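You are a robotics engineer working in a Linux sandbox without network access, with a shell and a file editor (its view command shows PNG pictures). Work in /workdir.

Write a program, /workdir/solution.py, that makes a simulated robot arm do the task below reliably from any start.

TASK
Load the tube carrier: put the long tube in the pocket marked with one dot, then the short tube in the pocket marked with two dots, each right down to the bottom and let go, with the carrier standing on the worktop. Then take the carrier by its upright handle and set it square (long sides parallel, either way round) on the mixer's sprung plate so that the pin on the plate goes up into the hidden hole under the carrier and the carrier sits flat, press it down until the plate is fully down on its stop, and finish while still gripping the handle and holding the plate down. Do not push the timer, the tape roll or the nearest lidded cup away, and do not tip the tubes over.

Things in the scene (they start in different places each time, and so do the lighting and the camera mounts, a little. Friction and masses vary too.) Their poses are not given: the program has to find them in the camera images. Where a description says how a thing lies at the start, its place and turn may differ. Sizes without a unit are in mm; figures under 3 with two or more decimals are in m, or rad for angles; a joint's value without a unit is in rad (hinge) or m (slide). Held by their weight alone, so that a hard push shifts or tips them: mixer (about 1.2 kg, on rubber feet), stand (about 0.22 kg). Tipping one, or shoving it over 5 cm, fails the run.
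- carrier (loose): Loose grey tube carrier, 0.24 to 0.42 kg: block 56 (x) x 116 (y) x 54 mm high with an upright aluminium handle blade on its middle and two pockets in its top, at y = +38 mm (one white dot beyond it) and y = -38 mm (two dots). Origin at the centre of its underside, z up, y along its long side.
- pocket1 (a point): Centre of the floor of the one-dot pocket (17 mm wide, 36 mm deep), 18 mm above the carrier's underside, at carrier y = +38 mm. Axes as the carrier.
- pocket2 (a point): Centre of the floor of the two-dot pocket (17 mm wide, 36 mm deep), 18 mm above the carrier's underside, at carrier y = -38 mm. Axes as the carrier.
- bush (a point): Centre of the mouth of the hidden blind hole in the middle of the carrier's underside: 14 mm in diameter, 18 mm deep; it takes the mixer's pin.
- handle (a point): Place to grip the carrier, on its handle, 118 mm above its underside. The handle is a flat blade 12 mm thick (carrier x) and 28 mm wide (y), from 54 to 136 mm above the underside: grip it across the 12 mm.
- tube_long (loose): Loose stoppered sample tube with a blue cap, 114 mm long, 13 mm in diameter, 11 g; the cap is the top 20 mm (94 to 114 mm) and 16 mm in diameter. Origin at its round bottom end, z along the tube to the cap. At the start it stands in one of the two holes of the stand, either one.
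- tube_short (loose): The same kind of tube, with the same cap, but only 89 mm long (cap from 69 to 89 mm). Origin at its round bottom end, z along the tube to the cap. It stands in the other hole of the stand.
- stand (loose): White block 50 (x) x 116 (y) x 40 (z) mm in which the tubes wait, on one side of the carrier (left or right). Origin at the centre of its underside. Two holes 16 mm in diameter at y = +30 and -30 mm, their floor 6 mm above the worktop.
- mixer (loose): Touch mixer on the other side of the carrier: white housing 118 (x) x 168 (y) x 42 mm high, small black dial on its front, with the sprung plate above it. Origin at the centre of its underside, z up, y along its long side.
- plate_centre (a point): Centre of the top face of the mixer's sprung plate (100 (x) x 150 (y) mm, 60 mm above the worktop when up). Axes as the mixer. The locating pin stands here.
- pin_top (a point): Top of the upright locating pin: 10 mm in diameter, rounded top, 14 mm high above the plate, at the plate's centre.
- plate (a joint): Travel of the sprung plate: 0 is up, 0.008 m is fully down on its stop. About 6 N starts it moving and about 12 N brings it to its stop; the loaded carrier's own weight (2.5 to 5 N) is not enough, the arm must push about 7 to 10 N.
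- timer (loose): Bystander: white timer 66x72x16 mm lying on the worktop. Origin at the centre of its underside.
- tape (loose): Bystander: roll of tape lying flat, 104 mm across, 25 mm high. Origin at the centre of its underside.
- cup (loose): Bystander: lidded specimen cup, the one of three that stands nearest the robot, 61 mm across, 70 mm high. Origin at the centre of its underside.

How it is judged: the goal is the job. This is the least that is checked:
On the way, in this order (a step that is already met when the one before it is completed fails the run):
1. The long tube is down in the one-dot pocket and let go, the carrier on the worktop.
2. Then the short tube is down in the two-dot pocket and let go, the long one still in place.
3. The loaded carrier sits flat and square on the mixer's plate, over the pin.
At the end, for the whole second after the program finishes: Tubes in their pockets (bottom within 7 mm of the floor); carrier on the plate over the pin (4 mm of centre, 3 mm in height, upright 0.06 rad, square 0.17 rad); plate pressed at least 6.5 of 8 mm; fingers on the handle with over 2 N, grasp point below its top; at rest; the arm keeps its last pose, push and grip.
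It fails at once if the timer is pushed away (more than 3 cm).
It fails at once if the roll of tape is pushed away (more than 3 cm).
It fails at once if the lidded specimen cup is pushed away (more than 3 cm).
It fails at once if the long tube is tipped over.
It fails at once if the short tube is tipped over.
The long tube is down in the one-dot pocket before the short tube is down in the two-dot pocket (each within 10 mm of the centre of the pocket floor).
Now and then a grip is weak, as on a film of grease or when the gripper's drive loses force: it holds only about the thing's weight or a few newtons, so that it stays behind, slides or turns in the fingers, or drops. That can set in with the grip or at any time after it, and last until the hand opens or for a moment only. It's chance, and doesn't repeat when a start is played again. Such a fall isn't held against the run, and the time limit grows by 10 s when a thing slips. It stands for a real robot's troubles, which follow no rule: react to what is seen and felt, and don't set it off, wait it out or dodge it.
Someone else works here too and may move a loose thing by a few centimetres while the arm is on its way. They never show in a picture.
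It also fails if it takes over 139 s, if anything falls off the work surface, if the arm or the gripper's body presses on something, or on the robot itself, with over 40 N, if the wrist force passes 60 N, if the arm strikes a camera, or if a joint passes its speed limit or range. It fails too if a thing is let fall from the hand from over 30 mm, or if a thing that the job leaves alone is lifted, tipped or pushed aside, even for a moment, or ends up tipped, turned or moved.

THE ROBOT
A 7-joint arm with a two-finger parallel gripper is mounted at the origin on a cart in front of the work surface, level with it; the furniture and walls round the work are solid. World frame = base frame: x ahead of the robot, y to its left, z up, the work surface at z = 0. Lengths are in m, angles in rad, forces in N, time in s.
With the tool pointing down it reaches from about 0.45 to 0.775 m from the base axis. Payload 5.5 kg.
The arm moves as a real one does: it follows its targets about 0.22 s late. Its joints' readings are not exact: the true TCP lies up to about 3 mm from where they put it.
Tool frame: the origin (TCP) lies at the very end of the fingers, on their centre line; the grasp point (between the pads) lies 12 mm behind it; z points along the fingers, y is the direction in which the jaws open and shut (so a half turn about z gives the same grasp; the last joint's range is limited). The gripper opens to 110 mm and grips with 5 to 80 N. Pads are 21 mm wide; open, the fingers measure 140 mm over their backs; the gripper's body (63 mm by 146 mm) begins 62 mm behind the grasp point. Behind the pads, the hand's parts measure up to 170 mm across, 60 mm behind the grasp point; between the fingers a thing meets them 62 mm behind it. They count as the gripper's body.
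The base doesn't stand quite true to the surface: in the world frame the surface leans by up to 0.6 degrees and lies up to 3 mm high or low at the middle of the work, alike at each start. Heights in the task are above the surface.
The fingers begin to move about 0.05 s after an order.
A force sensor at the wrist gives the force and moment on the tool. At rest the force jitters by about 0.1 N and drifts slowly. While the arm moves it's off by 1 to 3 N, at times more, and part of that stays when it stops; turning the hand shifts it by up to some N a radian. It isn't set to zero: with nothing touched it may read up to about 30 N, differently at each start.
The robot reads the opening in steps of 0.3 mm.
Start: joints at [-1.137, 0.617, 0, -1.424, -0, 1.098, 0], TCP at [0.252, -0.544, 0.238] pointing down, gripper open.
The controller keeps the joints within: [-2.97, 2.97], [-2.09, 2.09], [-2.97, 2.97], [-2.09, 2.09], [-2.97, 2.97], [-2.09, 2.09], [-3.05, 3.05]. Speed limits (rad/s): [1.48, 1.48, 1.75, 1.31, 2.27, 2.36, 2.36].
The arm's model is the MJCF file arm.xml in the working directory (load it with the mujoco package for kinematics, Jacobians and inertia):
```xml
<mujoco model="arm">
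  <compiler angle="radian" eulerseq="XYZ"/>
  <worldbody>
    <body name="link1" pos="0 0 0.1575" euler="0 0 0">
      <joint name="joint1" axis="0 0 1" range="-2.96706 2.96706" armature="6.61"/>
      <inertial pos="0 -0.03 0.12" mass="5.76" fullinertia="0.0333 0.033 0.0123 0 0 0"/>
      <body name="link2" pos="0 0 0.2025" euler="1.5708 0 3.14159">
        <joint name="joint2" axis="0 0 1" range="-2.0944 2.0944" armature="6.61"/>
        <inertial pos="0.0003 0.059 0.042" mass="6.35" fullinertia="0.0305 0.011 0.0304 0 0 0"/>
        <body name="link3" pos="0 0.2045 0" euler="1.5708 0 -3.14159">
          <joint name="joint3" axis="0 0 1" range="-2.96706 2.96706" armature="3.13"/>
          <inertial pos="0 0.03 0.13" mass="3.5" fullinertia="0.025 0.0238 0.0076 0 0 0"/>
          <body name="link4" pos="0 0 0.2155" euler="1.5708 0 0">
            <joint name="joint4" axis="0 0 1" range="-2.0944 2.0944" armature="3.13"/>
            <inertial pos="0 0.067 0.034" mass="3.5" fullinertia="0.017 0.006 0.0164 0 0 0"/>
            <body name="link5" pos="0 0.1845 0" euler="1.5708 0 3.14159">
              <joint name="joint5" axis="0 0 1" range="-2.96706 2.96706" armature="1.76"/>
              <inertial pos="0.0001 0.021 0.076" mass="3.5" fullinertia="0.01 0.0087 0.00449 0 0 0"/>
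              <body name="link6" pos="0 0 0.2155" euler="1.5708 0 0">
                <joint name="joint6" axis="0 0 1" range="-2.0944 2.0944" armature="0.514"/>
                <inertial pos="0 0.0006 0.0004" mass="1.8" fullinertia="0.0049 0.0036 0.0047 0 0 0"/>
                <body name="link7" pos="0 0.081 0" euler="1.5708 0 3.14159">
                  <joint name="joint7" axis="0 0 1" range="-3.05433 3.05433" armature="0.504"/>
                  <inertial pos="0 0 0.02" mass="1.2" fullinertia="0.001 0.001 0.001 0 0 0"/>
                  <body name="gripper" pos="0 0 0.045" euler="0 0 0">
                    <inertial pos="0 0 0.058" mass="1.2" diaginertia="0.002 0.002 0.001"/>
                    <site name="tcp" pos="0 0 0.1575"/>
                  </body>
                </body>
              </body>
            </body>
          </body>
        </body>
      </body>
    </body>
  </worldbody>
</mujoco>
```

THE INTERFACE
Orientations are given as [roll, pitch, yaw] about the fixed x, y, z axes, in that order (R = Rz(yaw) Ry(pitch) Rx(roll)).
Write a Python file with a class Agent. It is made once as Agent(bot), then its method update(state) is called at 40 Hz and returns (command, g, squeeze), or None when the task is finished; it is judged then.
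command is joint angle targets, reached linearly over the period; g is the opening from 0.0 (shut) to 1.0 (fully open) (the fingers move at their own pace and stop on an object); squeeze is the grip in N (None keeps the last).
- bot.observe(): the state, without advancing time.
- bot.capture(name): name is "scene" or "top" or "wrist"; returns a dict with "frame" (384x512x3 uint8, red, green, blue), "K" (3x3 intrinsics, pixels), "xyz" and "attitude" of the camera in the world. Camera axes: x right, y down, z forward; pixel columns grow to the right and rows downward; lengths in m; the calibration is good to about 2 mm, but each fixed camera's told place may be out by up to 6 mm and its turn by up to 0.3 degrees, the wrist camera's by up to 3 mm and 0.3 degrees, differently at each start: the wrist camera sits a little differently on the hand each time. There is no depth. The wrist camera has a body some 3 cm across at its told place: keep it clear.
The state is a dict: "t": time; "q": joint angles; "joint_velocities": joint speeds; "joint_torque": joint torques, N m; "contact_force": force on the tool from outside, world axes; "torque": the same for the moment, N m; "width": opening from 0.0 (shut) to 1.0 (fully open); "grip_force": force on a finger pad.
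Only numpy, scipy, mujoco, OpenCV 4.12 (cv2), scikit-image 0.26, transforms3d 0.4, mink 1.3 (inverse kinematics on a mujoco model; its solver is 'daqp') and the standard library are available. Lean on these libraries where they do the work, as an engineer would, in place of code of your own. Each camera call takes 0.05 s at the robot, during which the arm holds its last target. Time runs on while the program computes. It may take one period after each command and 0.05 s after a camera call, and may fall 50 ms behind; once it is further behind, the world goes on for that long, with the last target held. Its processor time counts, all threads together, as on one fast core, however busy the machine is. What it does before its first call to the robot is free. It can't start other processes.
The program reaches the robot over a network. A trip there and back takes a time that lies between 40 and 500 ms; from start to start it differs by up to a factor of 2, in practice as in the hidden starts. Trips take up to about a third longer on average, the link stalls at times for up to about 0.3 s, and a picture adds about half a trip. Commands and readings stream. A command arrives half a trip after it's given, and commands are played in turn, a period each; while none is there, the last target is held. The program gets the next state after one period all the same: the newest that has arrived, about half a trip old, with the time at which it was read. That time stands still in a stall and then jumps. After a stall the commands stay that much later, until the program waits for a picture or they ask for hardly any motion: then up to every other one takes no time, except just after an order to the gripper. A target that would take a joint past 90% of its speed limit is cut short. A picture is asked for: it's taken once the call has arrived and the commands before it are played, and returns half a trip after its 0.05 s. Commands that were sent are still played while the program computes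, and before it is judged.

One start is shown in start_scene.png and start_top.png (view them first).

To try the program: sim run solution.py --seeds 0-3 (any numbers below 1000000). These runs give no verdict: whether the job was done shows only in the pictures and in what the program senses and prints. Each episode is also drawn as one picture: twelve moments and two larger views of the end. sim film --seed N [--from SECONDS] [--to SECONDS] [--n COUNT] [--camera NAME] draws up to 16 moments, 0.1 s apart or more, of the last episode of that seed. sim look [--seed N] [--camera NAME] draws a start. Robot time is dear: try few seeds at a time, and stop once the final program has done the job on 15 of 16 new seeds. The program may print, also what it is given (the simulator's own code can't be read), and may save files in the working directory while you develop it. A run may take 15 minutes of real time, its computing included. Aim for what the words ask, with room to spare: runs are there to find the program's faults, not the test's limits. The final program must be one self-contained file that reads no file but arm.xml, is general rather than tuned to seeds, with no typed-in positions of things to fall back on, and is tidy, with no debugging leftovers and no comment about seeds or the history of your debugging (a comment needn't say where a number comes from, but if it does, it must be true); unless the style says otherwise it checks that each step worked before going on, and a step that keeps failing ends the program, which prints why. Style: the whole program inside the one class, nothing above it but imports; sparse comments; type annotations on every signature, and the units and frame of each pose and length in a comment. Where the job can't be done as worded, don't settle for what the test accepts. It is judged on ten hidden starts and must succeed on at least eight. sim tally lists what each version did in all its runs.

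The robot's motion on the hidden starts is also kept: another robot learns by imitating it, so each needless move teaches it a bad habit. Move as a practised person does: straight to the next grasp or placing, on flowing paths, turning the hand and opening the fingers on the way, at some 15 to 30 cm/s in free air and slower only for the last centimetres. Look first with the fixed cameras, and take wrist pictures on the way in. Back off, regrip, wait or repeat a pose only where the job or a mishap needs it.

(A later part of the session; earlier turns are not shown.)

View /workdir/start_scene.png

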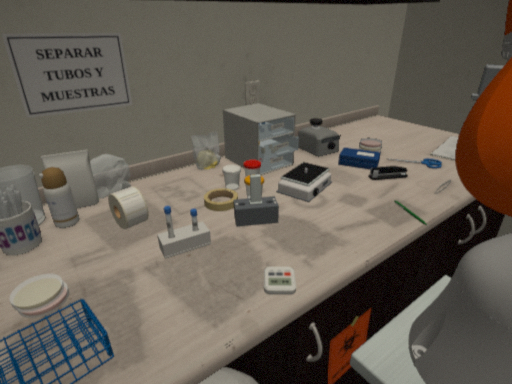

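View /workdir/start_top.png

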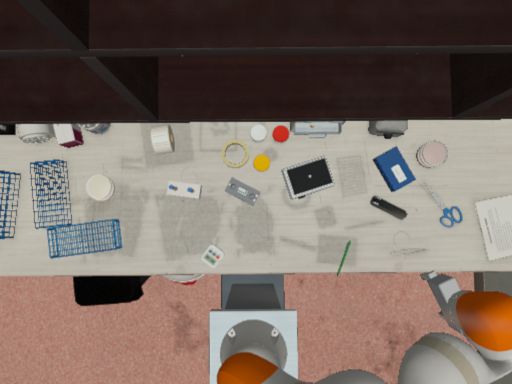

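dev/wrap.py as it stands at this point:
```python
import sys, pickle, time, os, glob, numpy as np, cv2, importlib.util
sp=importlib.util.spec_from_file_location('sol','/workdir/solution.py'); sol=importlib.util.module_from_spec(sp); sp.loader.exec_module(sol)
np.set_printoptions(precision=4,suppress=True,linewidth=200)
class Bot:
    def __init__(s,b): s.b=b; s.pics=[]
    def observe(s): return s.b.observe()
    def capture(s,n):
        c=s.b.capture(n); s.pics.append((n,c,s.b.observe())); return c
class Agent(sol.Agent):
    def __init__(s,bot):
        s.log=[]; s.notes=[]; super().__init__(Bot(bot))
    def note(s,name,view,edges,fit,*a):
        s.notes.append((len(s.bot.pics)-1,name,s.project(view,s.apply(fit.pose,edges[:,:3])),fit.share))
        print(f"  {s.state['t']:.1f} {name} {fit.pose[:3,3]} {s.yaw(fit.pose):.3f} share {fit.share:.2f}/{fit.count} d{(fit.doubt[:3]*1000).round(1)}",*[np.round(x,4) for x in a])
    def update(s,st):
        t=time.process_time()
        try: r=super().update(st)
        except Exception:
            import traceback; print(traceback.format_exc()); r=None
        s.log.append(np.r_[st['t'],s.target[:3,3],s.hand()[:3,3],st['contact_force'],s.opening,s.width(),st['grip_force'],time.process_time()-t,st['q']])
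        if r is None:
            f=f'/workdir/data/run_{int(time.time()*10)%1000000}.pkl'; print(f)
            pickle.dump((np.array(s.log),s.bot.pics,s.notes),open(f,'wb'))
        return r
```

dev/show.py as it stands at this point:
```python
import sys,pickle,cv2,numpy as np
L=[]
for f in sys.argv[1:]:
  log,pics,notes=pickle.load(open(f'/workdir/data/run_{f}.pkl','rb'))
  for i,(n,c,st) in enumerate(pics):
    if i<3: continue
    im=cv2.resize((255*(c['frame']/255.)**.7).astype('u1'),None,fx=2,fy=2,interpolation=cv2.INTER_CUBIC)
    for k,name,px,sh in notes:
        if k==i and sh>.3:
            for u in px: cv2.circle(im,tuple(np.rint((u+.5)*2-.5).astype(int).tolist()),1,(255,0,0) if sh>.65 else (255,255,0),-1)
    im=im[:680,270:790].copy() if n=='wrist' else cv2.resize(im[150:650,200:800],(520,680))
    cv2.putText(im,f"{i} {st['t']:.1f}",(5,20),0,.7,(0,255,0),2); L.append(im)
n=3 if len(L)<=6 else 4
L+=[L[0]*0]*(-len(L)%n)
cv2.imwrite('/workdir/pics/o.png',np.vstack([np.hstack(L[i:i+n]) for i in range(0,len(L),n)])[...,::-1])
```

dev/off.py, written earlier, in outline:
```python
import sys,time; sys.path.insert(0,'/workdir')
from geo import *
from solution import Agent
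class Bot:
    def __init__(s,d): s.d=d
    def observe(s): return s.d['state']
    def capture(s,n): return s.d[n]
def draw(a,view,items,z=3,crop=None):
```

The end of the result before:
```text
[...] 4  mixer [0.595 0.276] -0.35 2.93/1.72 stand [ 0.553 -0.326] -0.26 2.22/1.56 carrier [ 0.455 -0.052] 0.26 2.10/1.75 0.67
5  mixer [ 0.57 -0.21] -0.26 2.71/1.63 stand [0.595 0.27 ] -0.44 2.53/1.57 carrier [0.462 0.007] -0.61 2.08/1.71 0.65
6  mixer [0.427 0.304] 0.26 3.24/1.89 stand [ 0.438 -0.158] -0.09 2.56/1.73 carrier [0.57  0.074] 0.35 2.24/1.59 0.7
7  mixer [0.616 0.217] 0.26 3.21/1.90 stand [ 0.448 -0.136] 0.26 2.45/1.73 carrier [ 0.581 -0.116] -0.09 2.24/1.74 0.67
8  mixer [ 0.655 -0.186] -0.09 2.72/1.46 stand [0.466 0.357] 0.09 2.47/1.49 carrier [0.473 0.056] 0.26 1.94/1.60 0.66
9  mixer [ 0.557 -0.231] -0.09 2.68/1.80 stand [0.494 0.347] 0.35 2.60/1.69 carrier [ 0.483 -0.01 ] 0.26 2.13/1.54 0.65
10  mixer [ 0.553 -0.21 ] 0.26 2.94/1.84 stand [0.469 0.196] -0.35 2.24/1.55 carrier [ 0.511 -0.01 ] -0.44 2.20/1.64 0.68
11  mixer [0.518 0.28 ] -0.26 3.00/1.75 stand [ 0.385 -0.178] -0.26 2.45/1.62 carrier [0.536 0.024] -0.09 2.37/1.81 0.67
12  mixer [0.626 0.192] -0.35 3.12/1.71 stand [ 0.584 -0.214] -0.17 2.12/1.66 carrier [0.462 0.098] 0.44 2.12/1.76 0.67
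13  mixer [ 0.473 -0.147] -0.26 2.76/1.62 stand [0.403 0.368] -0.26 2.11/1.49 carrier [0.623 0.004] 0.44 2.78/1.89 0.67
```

```bash
cd /workdir; sim run dev/wrap.py --seeds 0 | tee /tmp/out; python dev/show.py $(grep -o 'run_[0-9]*' /tmp/out | cut -c5-)
```

View /workdir/pics/o.png

```text
seed 0: ran (38.28 s, 0.92 s of it while the program computed)
  peaks (forces smoothed over 0.04 s; joint_speed as a share of its limit): {'wrist_N': 24.53, 'joint_speed': 0.48}
  printed:
      7.0 stand [ 0.5246  0.3479 -0.002 ] -0.068 share 0.96/107 d[0.1 0.1 0.5] [0.9554] 0.7313
      7.0 cap [0.5259 0.3774 0.1179] -0.068 share 0.57/35 d[0.1 0.3 0.5] 0.4124 [-0.0008 -0.0004 -0.0001]
      7.0 cap [0.5221 0.3181 0.0929] -0.068 share 0.70/42 d[0.1 0.2 0.5] 0.4646 [-0.0005  0.0001 -0.    ]
      7.0 cap [0.5236 0.3129 0.118 ] -0.068 share 0.47/28 d[0.1 0.2 0.5] 0.2325 [ 0.001  -0.0052 -0.    ]
      7.0 cap [0.526  0.3839 0.093 ] -0.068 share 0.46/28 d[0.2 0.3 0.5] 0.3727 [-0.0007  0.0061 -0.    ]
      11.8 carrier [ 0.4781 -0.0115 -0.0003] -0.346 share 0.84/162 d[0.1 0.1 0.5] [0.8438 0.712 ] 0.6652
      11.8 held [0.4913 0.0265 0.2619] -0.344 share 0.77/73 d[0.1 0.5 0.7] 0 [ 0.0092 -0.0027] [0.0001 0.0002 0.0209]
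      16.9 stand [ 0.5245  0.3479 -0.002 ] -0.068 share 1.00/112 d[0.1 0.1 0.4] [1.] 0.8037
      16.9 cap [0.5288 0.3702 0.093 ] -0.068 share 0.15/9 d[0.7 0.3 0.5] -0.0865 [ 0.0023 -0.0076 -0.    ]
      16.9 cap [0.522  0.3182 0.0929] -0.068 share 0.65/39 d[0.1 0.2 0.5] 0.4507 [-0.0005  0.0002 -0.    ]
      21.9 carrier [ 0.4775 -0.0107 -0.0004] -0.345 share 0.84/99 d[0.2 0.3 1. ] [0.839] 0.498
      21.9 held [ 0.4668 -0.0444  0.245 ] -0.343 share 0.63/49 d[0.1 0.4 0.8] 20 [0.0044 0.0006] [-0.0001  0.      0.0292]
      25.8 carrier [ 0.4773 -0.0106 -0.0003] -0.345 share 0.80/141 d[0.1 0.2 0.4] [0.7966] 0.7676
      25.8 cap [0.4896 0.0235 0.1317] -0.345 share 0.48/26 d[0.1 0.4 0.5] 0.3787 [-0.0006 -0.0017 -0.0001]
      25.8 cap [ 0.465  -0.0458  0.1067] -0.345 share 0.64/38 d[0.1 0.1 0.5] 0.6118 [0.0005 0.0006 0.    ]
      30.1 mixer [ 0.5075 -0.2279  0.0011] 0.165 share 1.00/108 d[0.1 0.1 0.3] [1.] 0.5719
      30.1 heldc [ 0.5112 -0.2238  0.2031] 0.156 share 0.86/66 d[0.2 0.9 0.5] 0 [-0.0056 -0.0008] [ 0.0003 -0.0002 -0.1028]
    free 0.0020458954775927907 z -0.007254104522407198 here -0.006431400480684052
    Done: the loaded carrier holds the plate down.
    /workdir/data/run_176532.pkl
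seed 0 drawn, picture: /workdir/pics/film_16_0.png
1 run
```

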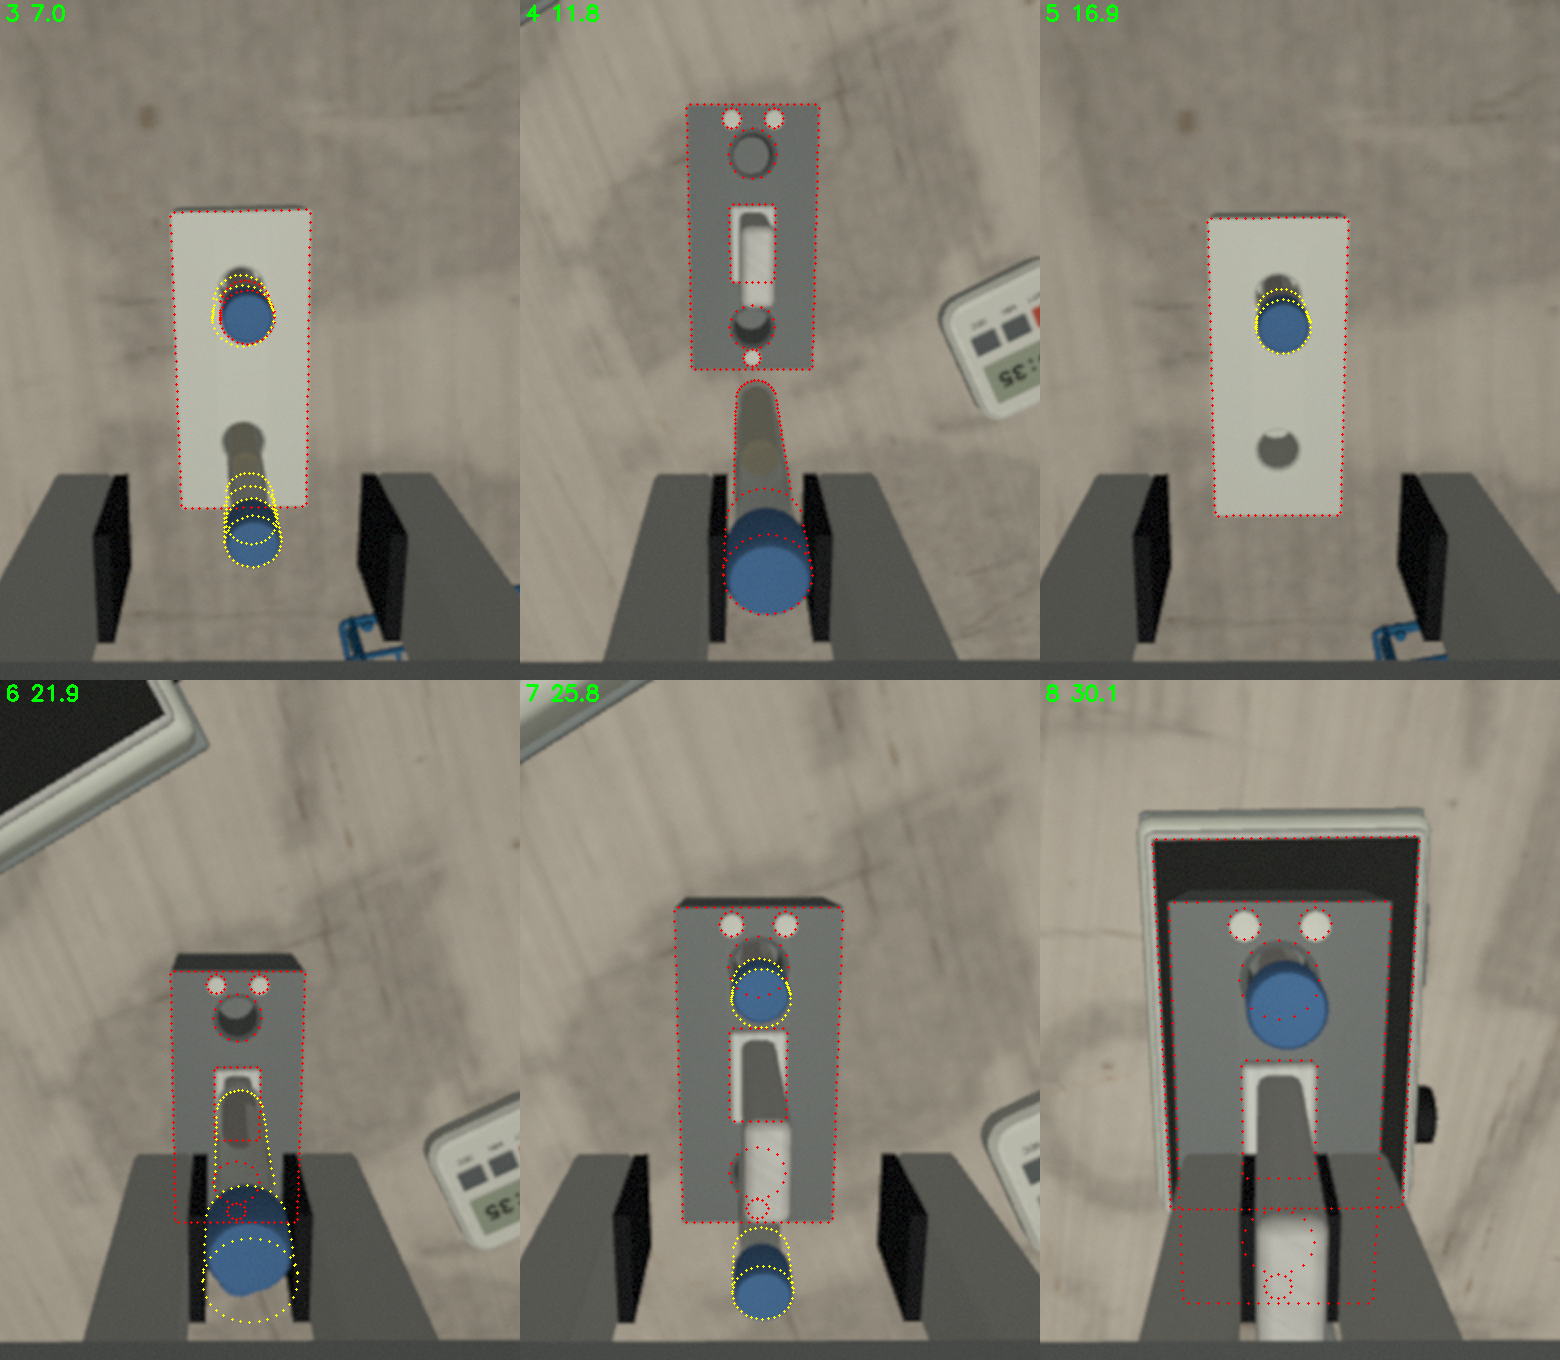

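```bash
cd /workdir; cat > dev/c.py <<'E'
from off import *
log,pics,notes=pickle.load(open('data/run_176532.pkl','rb'))
a=Agent(Bot({'state':pics[2][2],'wrist':pics[2][1]})); a.calibrate()
a.bot.d={'state':pics[4][2],'wrist':pics[4][1]}; v=a.wrist_view(); T=v.hand@a.pose(z=.021)
def prof(P,lab):
    im=a.sample(v.image,a.project(v,a.apply(T,P))[None])[0]
    for l,c in zip(lab,im): print(round(l*1000,1),c.round())
z=np.arange(-.022,.003,.001); prof(np.c_[z*0,z*0-.008,z],z)
z=np.arange(-.01,.0101,.0005); z=z[abs(z)>.005]; prof(np.c_[z*0,z,z*0],z);prof(np.c_[z,z*0,z*0],z)
for r in log[::3]:
    if 13.4<r[0]<14.8 or 23.2<r[0]<24.5 or r[0]>30: print(r[[0,3,6,7,8,9,11,12]])
E
python dev/c.py
```

View /workdir/pics/film_16_0.png

```text
-22.0 [64. 67. 61.]
-21.0 [65. 67. 62.]
-20.0 [65. 67. 62.]
-19.0 [64. 66. 61.]
-18.0 [62. 64. 59.]
-17.0 [62. 63. 59.]
-16.0 [63. 64. 59.]
-15.0 [63. 64. 59.]
-14.0 [64. 64. 59.]
-13.0 [63. 64. 59.]
-12.0 [60. 62. 58.]
-11.0 [45. 51. 51.]
-10.0 [25. 34. 44.]
-9.0 [16. 26. 41.]
-8.0 [14. 26. 41.]
-7.0 [14. 27. 42.]
-6.0 [12. 27. 42.]
-5.0 [13. 26. 42.]
-4.0 [15. 28. 44.]
-3.0 [15. 28. 44.]
-2.0 [16. 29. 46.]
-1.0 [16. 30. 46.]
0.0 [16. 30. 47.]
1.0 [16. 31. 48.]
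2.0 [17. 33. 52.]
-10.0 [15. 28. 44.]
-9.5 [15. 28. 45.]
-9.0 [16. 29. 46.]
-8.5 [16. 30. 46.]
-8.0 [16. 30. 47.]
-7.5 [16. 31. 48.]
-7.0 [17. 33. 51.]
-6.5 [19. 36. 57.]
-6.0 [23. 43. 67.]
-5.5 [29. 54. 86.]
5.0 [ 35.  66. 104.]
5.5 [ 35.  66. 104.]
6.0 [ 36.  66. 104.]
6.5 [ 35.  66. 104.]
7.0 [ 36.  66. 104.]
7.5 [ 39.  68. 103.]
8.0 [60. 77. 98.]
8.5 [91. 92. 91.]
9.0 [106.  99.  87.]
9.5 [106.  99.  84.]
10.0 [105.  98.  83.]
-10.0 [9. 9. 9.]
-9.5 [10. 10.  9.]
-9.0 [ 9.  9. 10.]
-8.5 [7. 7. 8.]
-8.0 [ 8. 11. 17.]
-7.5 [17. 32. 50.]
-7.0 [28. 53. 83.]
-6.5 [33. 63. 99.]
-6.0 [ 35.  65. 102.]
-5.5 [ 34.  65. 102.]
5.0 [ 35.  66. 104.]
5.5 [ 36.  67. 104.]
6.0 [ 35.  66. 102.]
6.5 [31. 58. 91.]
7.0 [23. 43. 68.]
7.5 [14. 25. 40.]
8.0 [ 9. 12. 15.]
8.5 [10. 11. 11.]
9.0 [ 9. 10. 10.]
9.5 [ 9. 10.  8.]
10.0 [11. 11. 11.]
[13.4167  0.1122  0.1391  2.7572  5.0684 -7.4563  0.0158 10.    ]
[13.5     0.1112  0.1327  2.5239  4.8138 -7.7017  0.0158 10.    ]
[13.575   0.1105  0.1274  2.8932  4.1433 -8.1309  0.0158 10.    ]
[13.6417  0.1102  0.1232  2.3595  4.071  -8.4424  0.0158 10.    ]
[13.725   0.1101  0.1191  2.6845  4.6636 -8.3801  0.0158 10.    ]
[13.8     0.1101  0.1164  2.6933  4.1358 -7.5139  0.0158 10.    ]
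[13.8667  0.1101  0.1146  2.3316  4.664  -7.5035  0.0158 10.    ]
[13.95    0.1101  0.1129  1.9596  4.5672 -7.644   0.0158 10.    ]
[14.025   0.1101  0.1118  2.4644  4.5535 -7.8794  0.0158 10.    ]
[14.0833  0.1113  0.1113  2.1193  4.847   6.1821  0.0158 10.0002]
[14.175   0.1113  0.1109  3.142   4.8296  7.6567  0.0158  9.9995]
[14.25    0.1113  0.1107  1.802   4.8394 10.1432  0.0158 10.0001]
[14.3     0.1116  0.1106  2.0921  4.8166  8.3662  0.0158  9.9999]
[14.4     0.1136  0.1106  1.9907  4.7139 10.5213  0.0158 10.0001]
[14.475   0.1185  0.1104  2.0981  4.3824 -8.0059  0.0189  0.    ]
[14.55    0.1268  0.1105  2.5086  4.391  -7.4992  0.0389  0.    ]
[14.625   0.1374  0.1108  2.6185  4.2015 -7.5503  0.0462  0.    ]
[14.7     0.1479  0.111   2.743   4.4058 -7.726   0.0476  0.    ]
[14.775   0.1558  0.1113  2.8294  4.4509 -7.8375  0.0479  0.    ]
[23.2083  0.0921  0.1398  2.5114  5.0581 -7.8982  0.0158 10.    ]
[23.2667  0.0872  0.1327  2.2353  4.3259 -8.3988  0.0158 10.    ]
[23.3583  0.0836  0.1235  2.7098  4.733  -7.9621  0.0158  9.9999]
[23.4333  0.0813  0.1169  2.6442  4.7445 -7.1823  0.0158 10.    ]
[23.5083  0.0799  0.1109  2.5895  5.2211 -7.8551  0.0158 10.    ]
[23.5833  0.0787  0.105   3.427   4.3836 -7.5524  0.0158 10.    ]
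[23.6583  0.0778  0.0994  2.2857  4.2591 -7.9204  0.0158 10.    ]
[23.7333  0.0771  0.0941  2.8165  4.313  -7.8701  0.0158 10.    ]
[23.8083  0.0768  0.0894  3.3293  4.7206 -8.168   0.0158 10.    ]
[23.875   0.0861  0.0861  1.079   4.7769  8.4157  0.0158 10.0023]
[23.9583  0.0861  0.0833  2.1926  5.1007  7.3639  0.0158  9.964 ]
[24.0083  0.0861  0.0819  1.6711  4.9108  6.7636  0.0158  9.9657]
[24.0583  0.0864  0.0808  1.9915  4.879   7.9469  0.0158  9.9721]
[24.0583  0.0884  0.0808  1.9915  4.879   7.9469  0.0158  9.9721]
[24.0583  0.0934  0.0808  1.9915  4.879   7.9469  0.0158  9.9721]
[24.3333  0.1022  0.0805  2.7103  4.0584 -6.9284  0.0417  0.    ]
[24.4083  0.1142  0.0831  2.62    4.3295 -6.8461  0.0468  0.    ]
[24.475   0.1278  0.0844  2.3139  4.4361 -7.2176  0.0476  0.    ]
[ 30.15     0.19     0.1899   2.5356   4.4966 -10.4942   0.0118  34.9949]
[ 30.15     0.19     0.1899   2.5356   4.4966 -10.4942   0.0118  34.9949]
[ 30.3583   0.19     0.1899   2.7138   4.6672 -10.7842   0.0118  34.9949]
[ 30.425    0.19     0.1899   2.8361   4.822  -10.7571   0.0118  34.995 ]
[ 30.4917   0.19     0.1899   2.8588   4.8495 -10.6401   0.0118  34.9949]
[ 30.5833   0.1896   0.1899   2.7948   4.7283 -10.7916   0.0118  34.9948]
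[ 30.65     0.1886   0.1899   2.8949   4.8457 -10.6941   0.0118  34.9948]
[ 30.725    0.1868   0.1899   2.8797   4.7375 -10.7297   0.0118  34.9948]
[ 30.8      0.1844   0.1899   2.8515   4.7637 -10.7784   0.0118  34.9948]
[ 30.8583   0.182    0.1899   2.8736   4.7584 -10.6072   0.0118  34.995 ]
[ 30.95     0.1799   0.1899   2.6931   4.5994 -10.286    0.0118  34.995 ]
[ 31.0333   0.1786   0.1897   2.7794   4.3567 -10.6948   0.0118  34.9948]
[ 31.1      0.178    0.1893   2.5282   4.6433 -10.1583   0.0118  34.9948]
[ 31.1833   0.1779   0.1882   2.6771   4.7837 -10.4227   0.0118  34.9948]
[ 31.2583   0.1776   0.1866   2.7881   5.0919 -11.0002   0.0118  34.9949]
[ 31.3083   0.1767   0.1853   2.9004   5.0609 -11.002    0.0118  34.9948]
[ 31.3833   0.1758   0.1832   2.4736   4.8697 -10.9517   0.0118  34.9949]
[ 31.475    0.1749   0.1809   2.4626   4.7257 -10.7042   0.0118  34.9948]
[ 31.5583   0.174    0.1794   2.3583   4.6395 -10.8853   0.0118  34.9948]
[ 31.6333   0.1731   0.1786   2.3767   4.7824 -10.509    0.0118  34.9948]
[ 31.7083   0.1722   0.178    2.4429   4.7901 -10.601    0.0118  34.9947]
[ 31.7833   0.1713   0.1774   2.7328   4.8415 -10.4859   0.0118  34.9948]
[ 31.8333   0.1704   0.1769   2.7391   4.986  -10.5701   0.0118  34.9949]
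[ 31.925    0.1695   0.1759   2.7121   4.7405 -10.8634   0.0118  34.9949]
[ 32.0083   0.1686   0.175    2.5789   4.9247 -10.4367   0.0118  34.9949]
[ 32.0833   0.1677   0.1741   2.699    4.782  -10.5371   0.0118  34.995 ]
[ 32.15     0.1668   0.1733   2.5513   4.6189 -10.4676   0.0118  34.9948]
[ 32.2333   0.1659   0.1723   2.4232   4.7497 -10.7657   0.0118  34.9948]
[ 32.3083   0.165    0.1714   2.8769   4.6988 -10.9419   0.0118  34.9951]
[ 32.3833   0.1641   0.1705   2.6844   4.8338 -10.5079   0.0118  34.995 ]
[ 32.4583   0.1632   0.1696   2.4213   4.9154 -10.6427   0.0118  34.9949]
[ 32.525    0.1623   0.1688   2.4604   4.6201 -10.7002   0.0118  34.9948]
[ 32.5833   0.1614   0.1681   2.6507   4.5429 -10.7152   0.0118  34.9949]
[ 32.6833   0.1605   0.1669   2.5063   4.4996 -10.3357   0.0118  34.995 ]
[ 32.7417   0.1596   0.1662   2.6805   4.9649 -10.2614   0.0118  34.995 ]
[32.825   0.1587  0.1653  1.772   5.2824 -4.9471  0.0118 34.9945]
[32.9083  0.1584  0.1644  1.4566  5.5015 -4.6739  0.0118 34.9946]
[32.975   0.1583  0.1636  1.5474  5.6446 -3.8812  0.0118 34.9946]
[33.05    0.1582  0.1627  1.6221  6.0036 -3.3421  0.0118 34.9944]
[33.1333  0.1582  0.1618  1.8367  6.2599 -3.1345  0.0118 34.9948]
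[33.2083  0.1581  0.1609  2.0163  6.2776 -2.2517  0.0118 34.9945]
[33.2833  0.158   0.16    1.8839  6.5534 -1.9913  0.0118 34.9948]
[33.3583  0.1579  0.1593  2.0293  6.2901 -1.3848  0.0118 34.9948]
[33.4333  0.1579  0.1589  1.7293  6.3712 -0.8883  0.0118 34.9947]
[33.5083  0.1578  0.1587  1.3969  6.6603 -0.997   0.0118 34.9948]
[33.5833  0.1577  0.1585  1.3635  6.551  -0.9435  0.0118 34.9948]
[33.65    0.1576  0.1584  1.5262  6.6028 -0.9772  0.0118 34.9946]
[33.7333  0.1576  0.1583  1.3551  6.6839 -0.887   0.0118 34.9947]
[33.8083  0.1575  0.1582  1.4955  6.6072 -0.7425  0.0118 34.9949]
[33.8833  0.1574  0.1581  1.35    6.474  -0.6212  0.0118 34.9947]
[33.95    0.1573  0.1581  1.2898  6.502  -0.4668  0.0118 34.9947]
[34.025   0.1573  0.158   1.1987  6.4127 -0.5772  0.0118 34.9948]
[34.1     0.1572  0.1579  1.3259  6.5144 -0.5383  0.0118 34.9947]
[34.1833  0.1571  0.1578  1.2627  6.637  -0.4229  0.0118 34.9947]
[34.2583  0.157   0.1578  1.2297  6.4623 -0.2719  0.0118 34.9947]
[34.3333  0.157   0.1577  1.3345  6.591  -0.3926  0.0118 34.9947]
[34.3917  0.1569  0.1576  1.3302  6.4729 -0.3399  0.0118 34.9948]
[34.4833  0.1568  0.1576  1.5744  6.4358  0.2103  0.0118 34.9948]
[34.5583  0.1567  0.1575  1.0791  6.8894  1.6039  0.0118 34.9949]
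[34.6333  0.1567  0.1575  0.8976  7.2305  3.6443  0.0118 34.995 ]
[34.7     0.1566  0.1575  0.647   7.5361  5.2068  0.0118 34.9949]
[34.7833  0.1566  0.1574  0.548   7.5249  6.9515  0.0118 34.9953]
[34.85    0.1566  0.1574  0.2118  7.7188  8.4521  0.0118 34.9957]
[34.9333  0.1566  0.1574 -0.1319  7.9647 10.5043  0.0118 34.9962]
[35.0083  0.1566  0.1574 -0.5122  8.1152 12.5585  0.0118 34.9967]
[35.0833  0.1566  0.1573 -0.8727  8.2021 14.3721  0.0118 34.9974]
[35.1583  0.1566  0.1573 -1.0354  8.3483 15.3447  0.0118 34.998 ]
[35.225   0.1566  0.1573 -1.1855  8.4547 15.8362  0.0118 34.9982]
[35.3083  0.1566  0.1573 -1.4621  8.5267 16.2226  0.0118 34.9983]
[35.375   0.1566  0.1573 -1.2981  8.5198 16.2107  0.0118 34.9984]
[35.4583  0.1566  0.1573 -1.4396  8.5795 16.3802  0.0118 34.9984]
[35.5333  0.1566  0.1573 -1.3894  8.4207 16.3487  0.0118 34.9985]
[35.5917  0.1566  0.1573 -1.414   8.4394 16.3377  0.0118 34.9985]
[35.6833  0.1566  0.1573 -1.4326  8.4352 16.3172  0.0118 34.9984]
[35.7583  0.1566  0.1573 -1.3387  8.5083 16.3879  0.0118 34.9985]
[35.8333  0.1566  0.1573 -1.4337  8.5114 16.3594  0.0118 34.9985]
[35.8917  0.1566  0.1573 -1.406   8.5192 16.4385  0.0118 34.9985]
[35.975   0.1566  0.1573 -1.4417  8.3867 16.374   0.0118 34.9984]
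[36.0583  0.1566  0.1573 -1.4293  8.4996 16.3716  0.0118 34.9986]
[36.1333  0.1566  0.1573 -1.4355  8.4526 16.3741  0.0118 34.9985]
[36.2083  0.1566  0.1573 -1.4325  8.4179 16.4409  0.0118 34.9984]
[36.2833  0.1566  0.1573 -1.4727  8.493  16.4456  0.0118 34.9984]
[36.3583  0.1566  0.1573 -1.4104  8.5529 16.3783  0.0118 34.9985]
[36.4333  0.1566  0.1573 -1.4067  8.5127 16.4229  0.0118 34.9985]
[36.5     0.1566  0.1573 -1.4209  8.5659 16.4953  0.0118 34.9986]
[36.5833  0.1566  0.1573 -1.4393  8.4819 16.4651  0.0118 34.9985]
[36.65    0.1566  0.1573 -1.4706  8.5243 16.3629  0.0118 34.9985]
```

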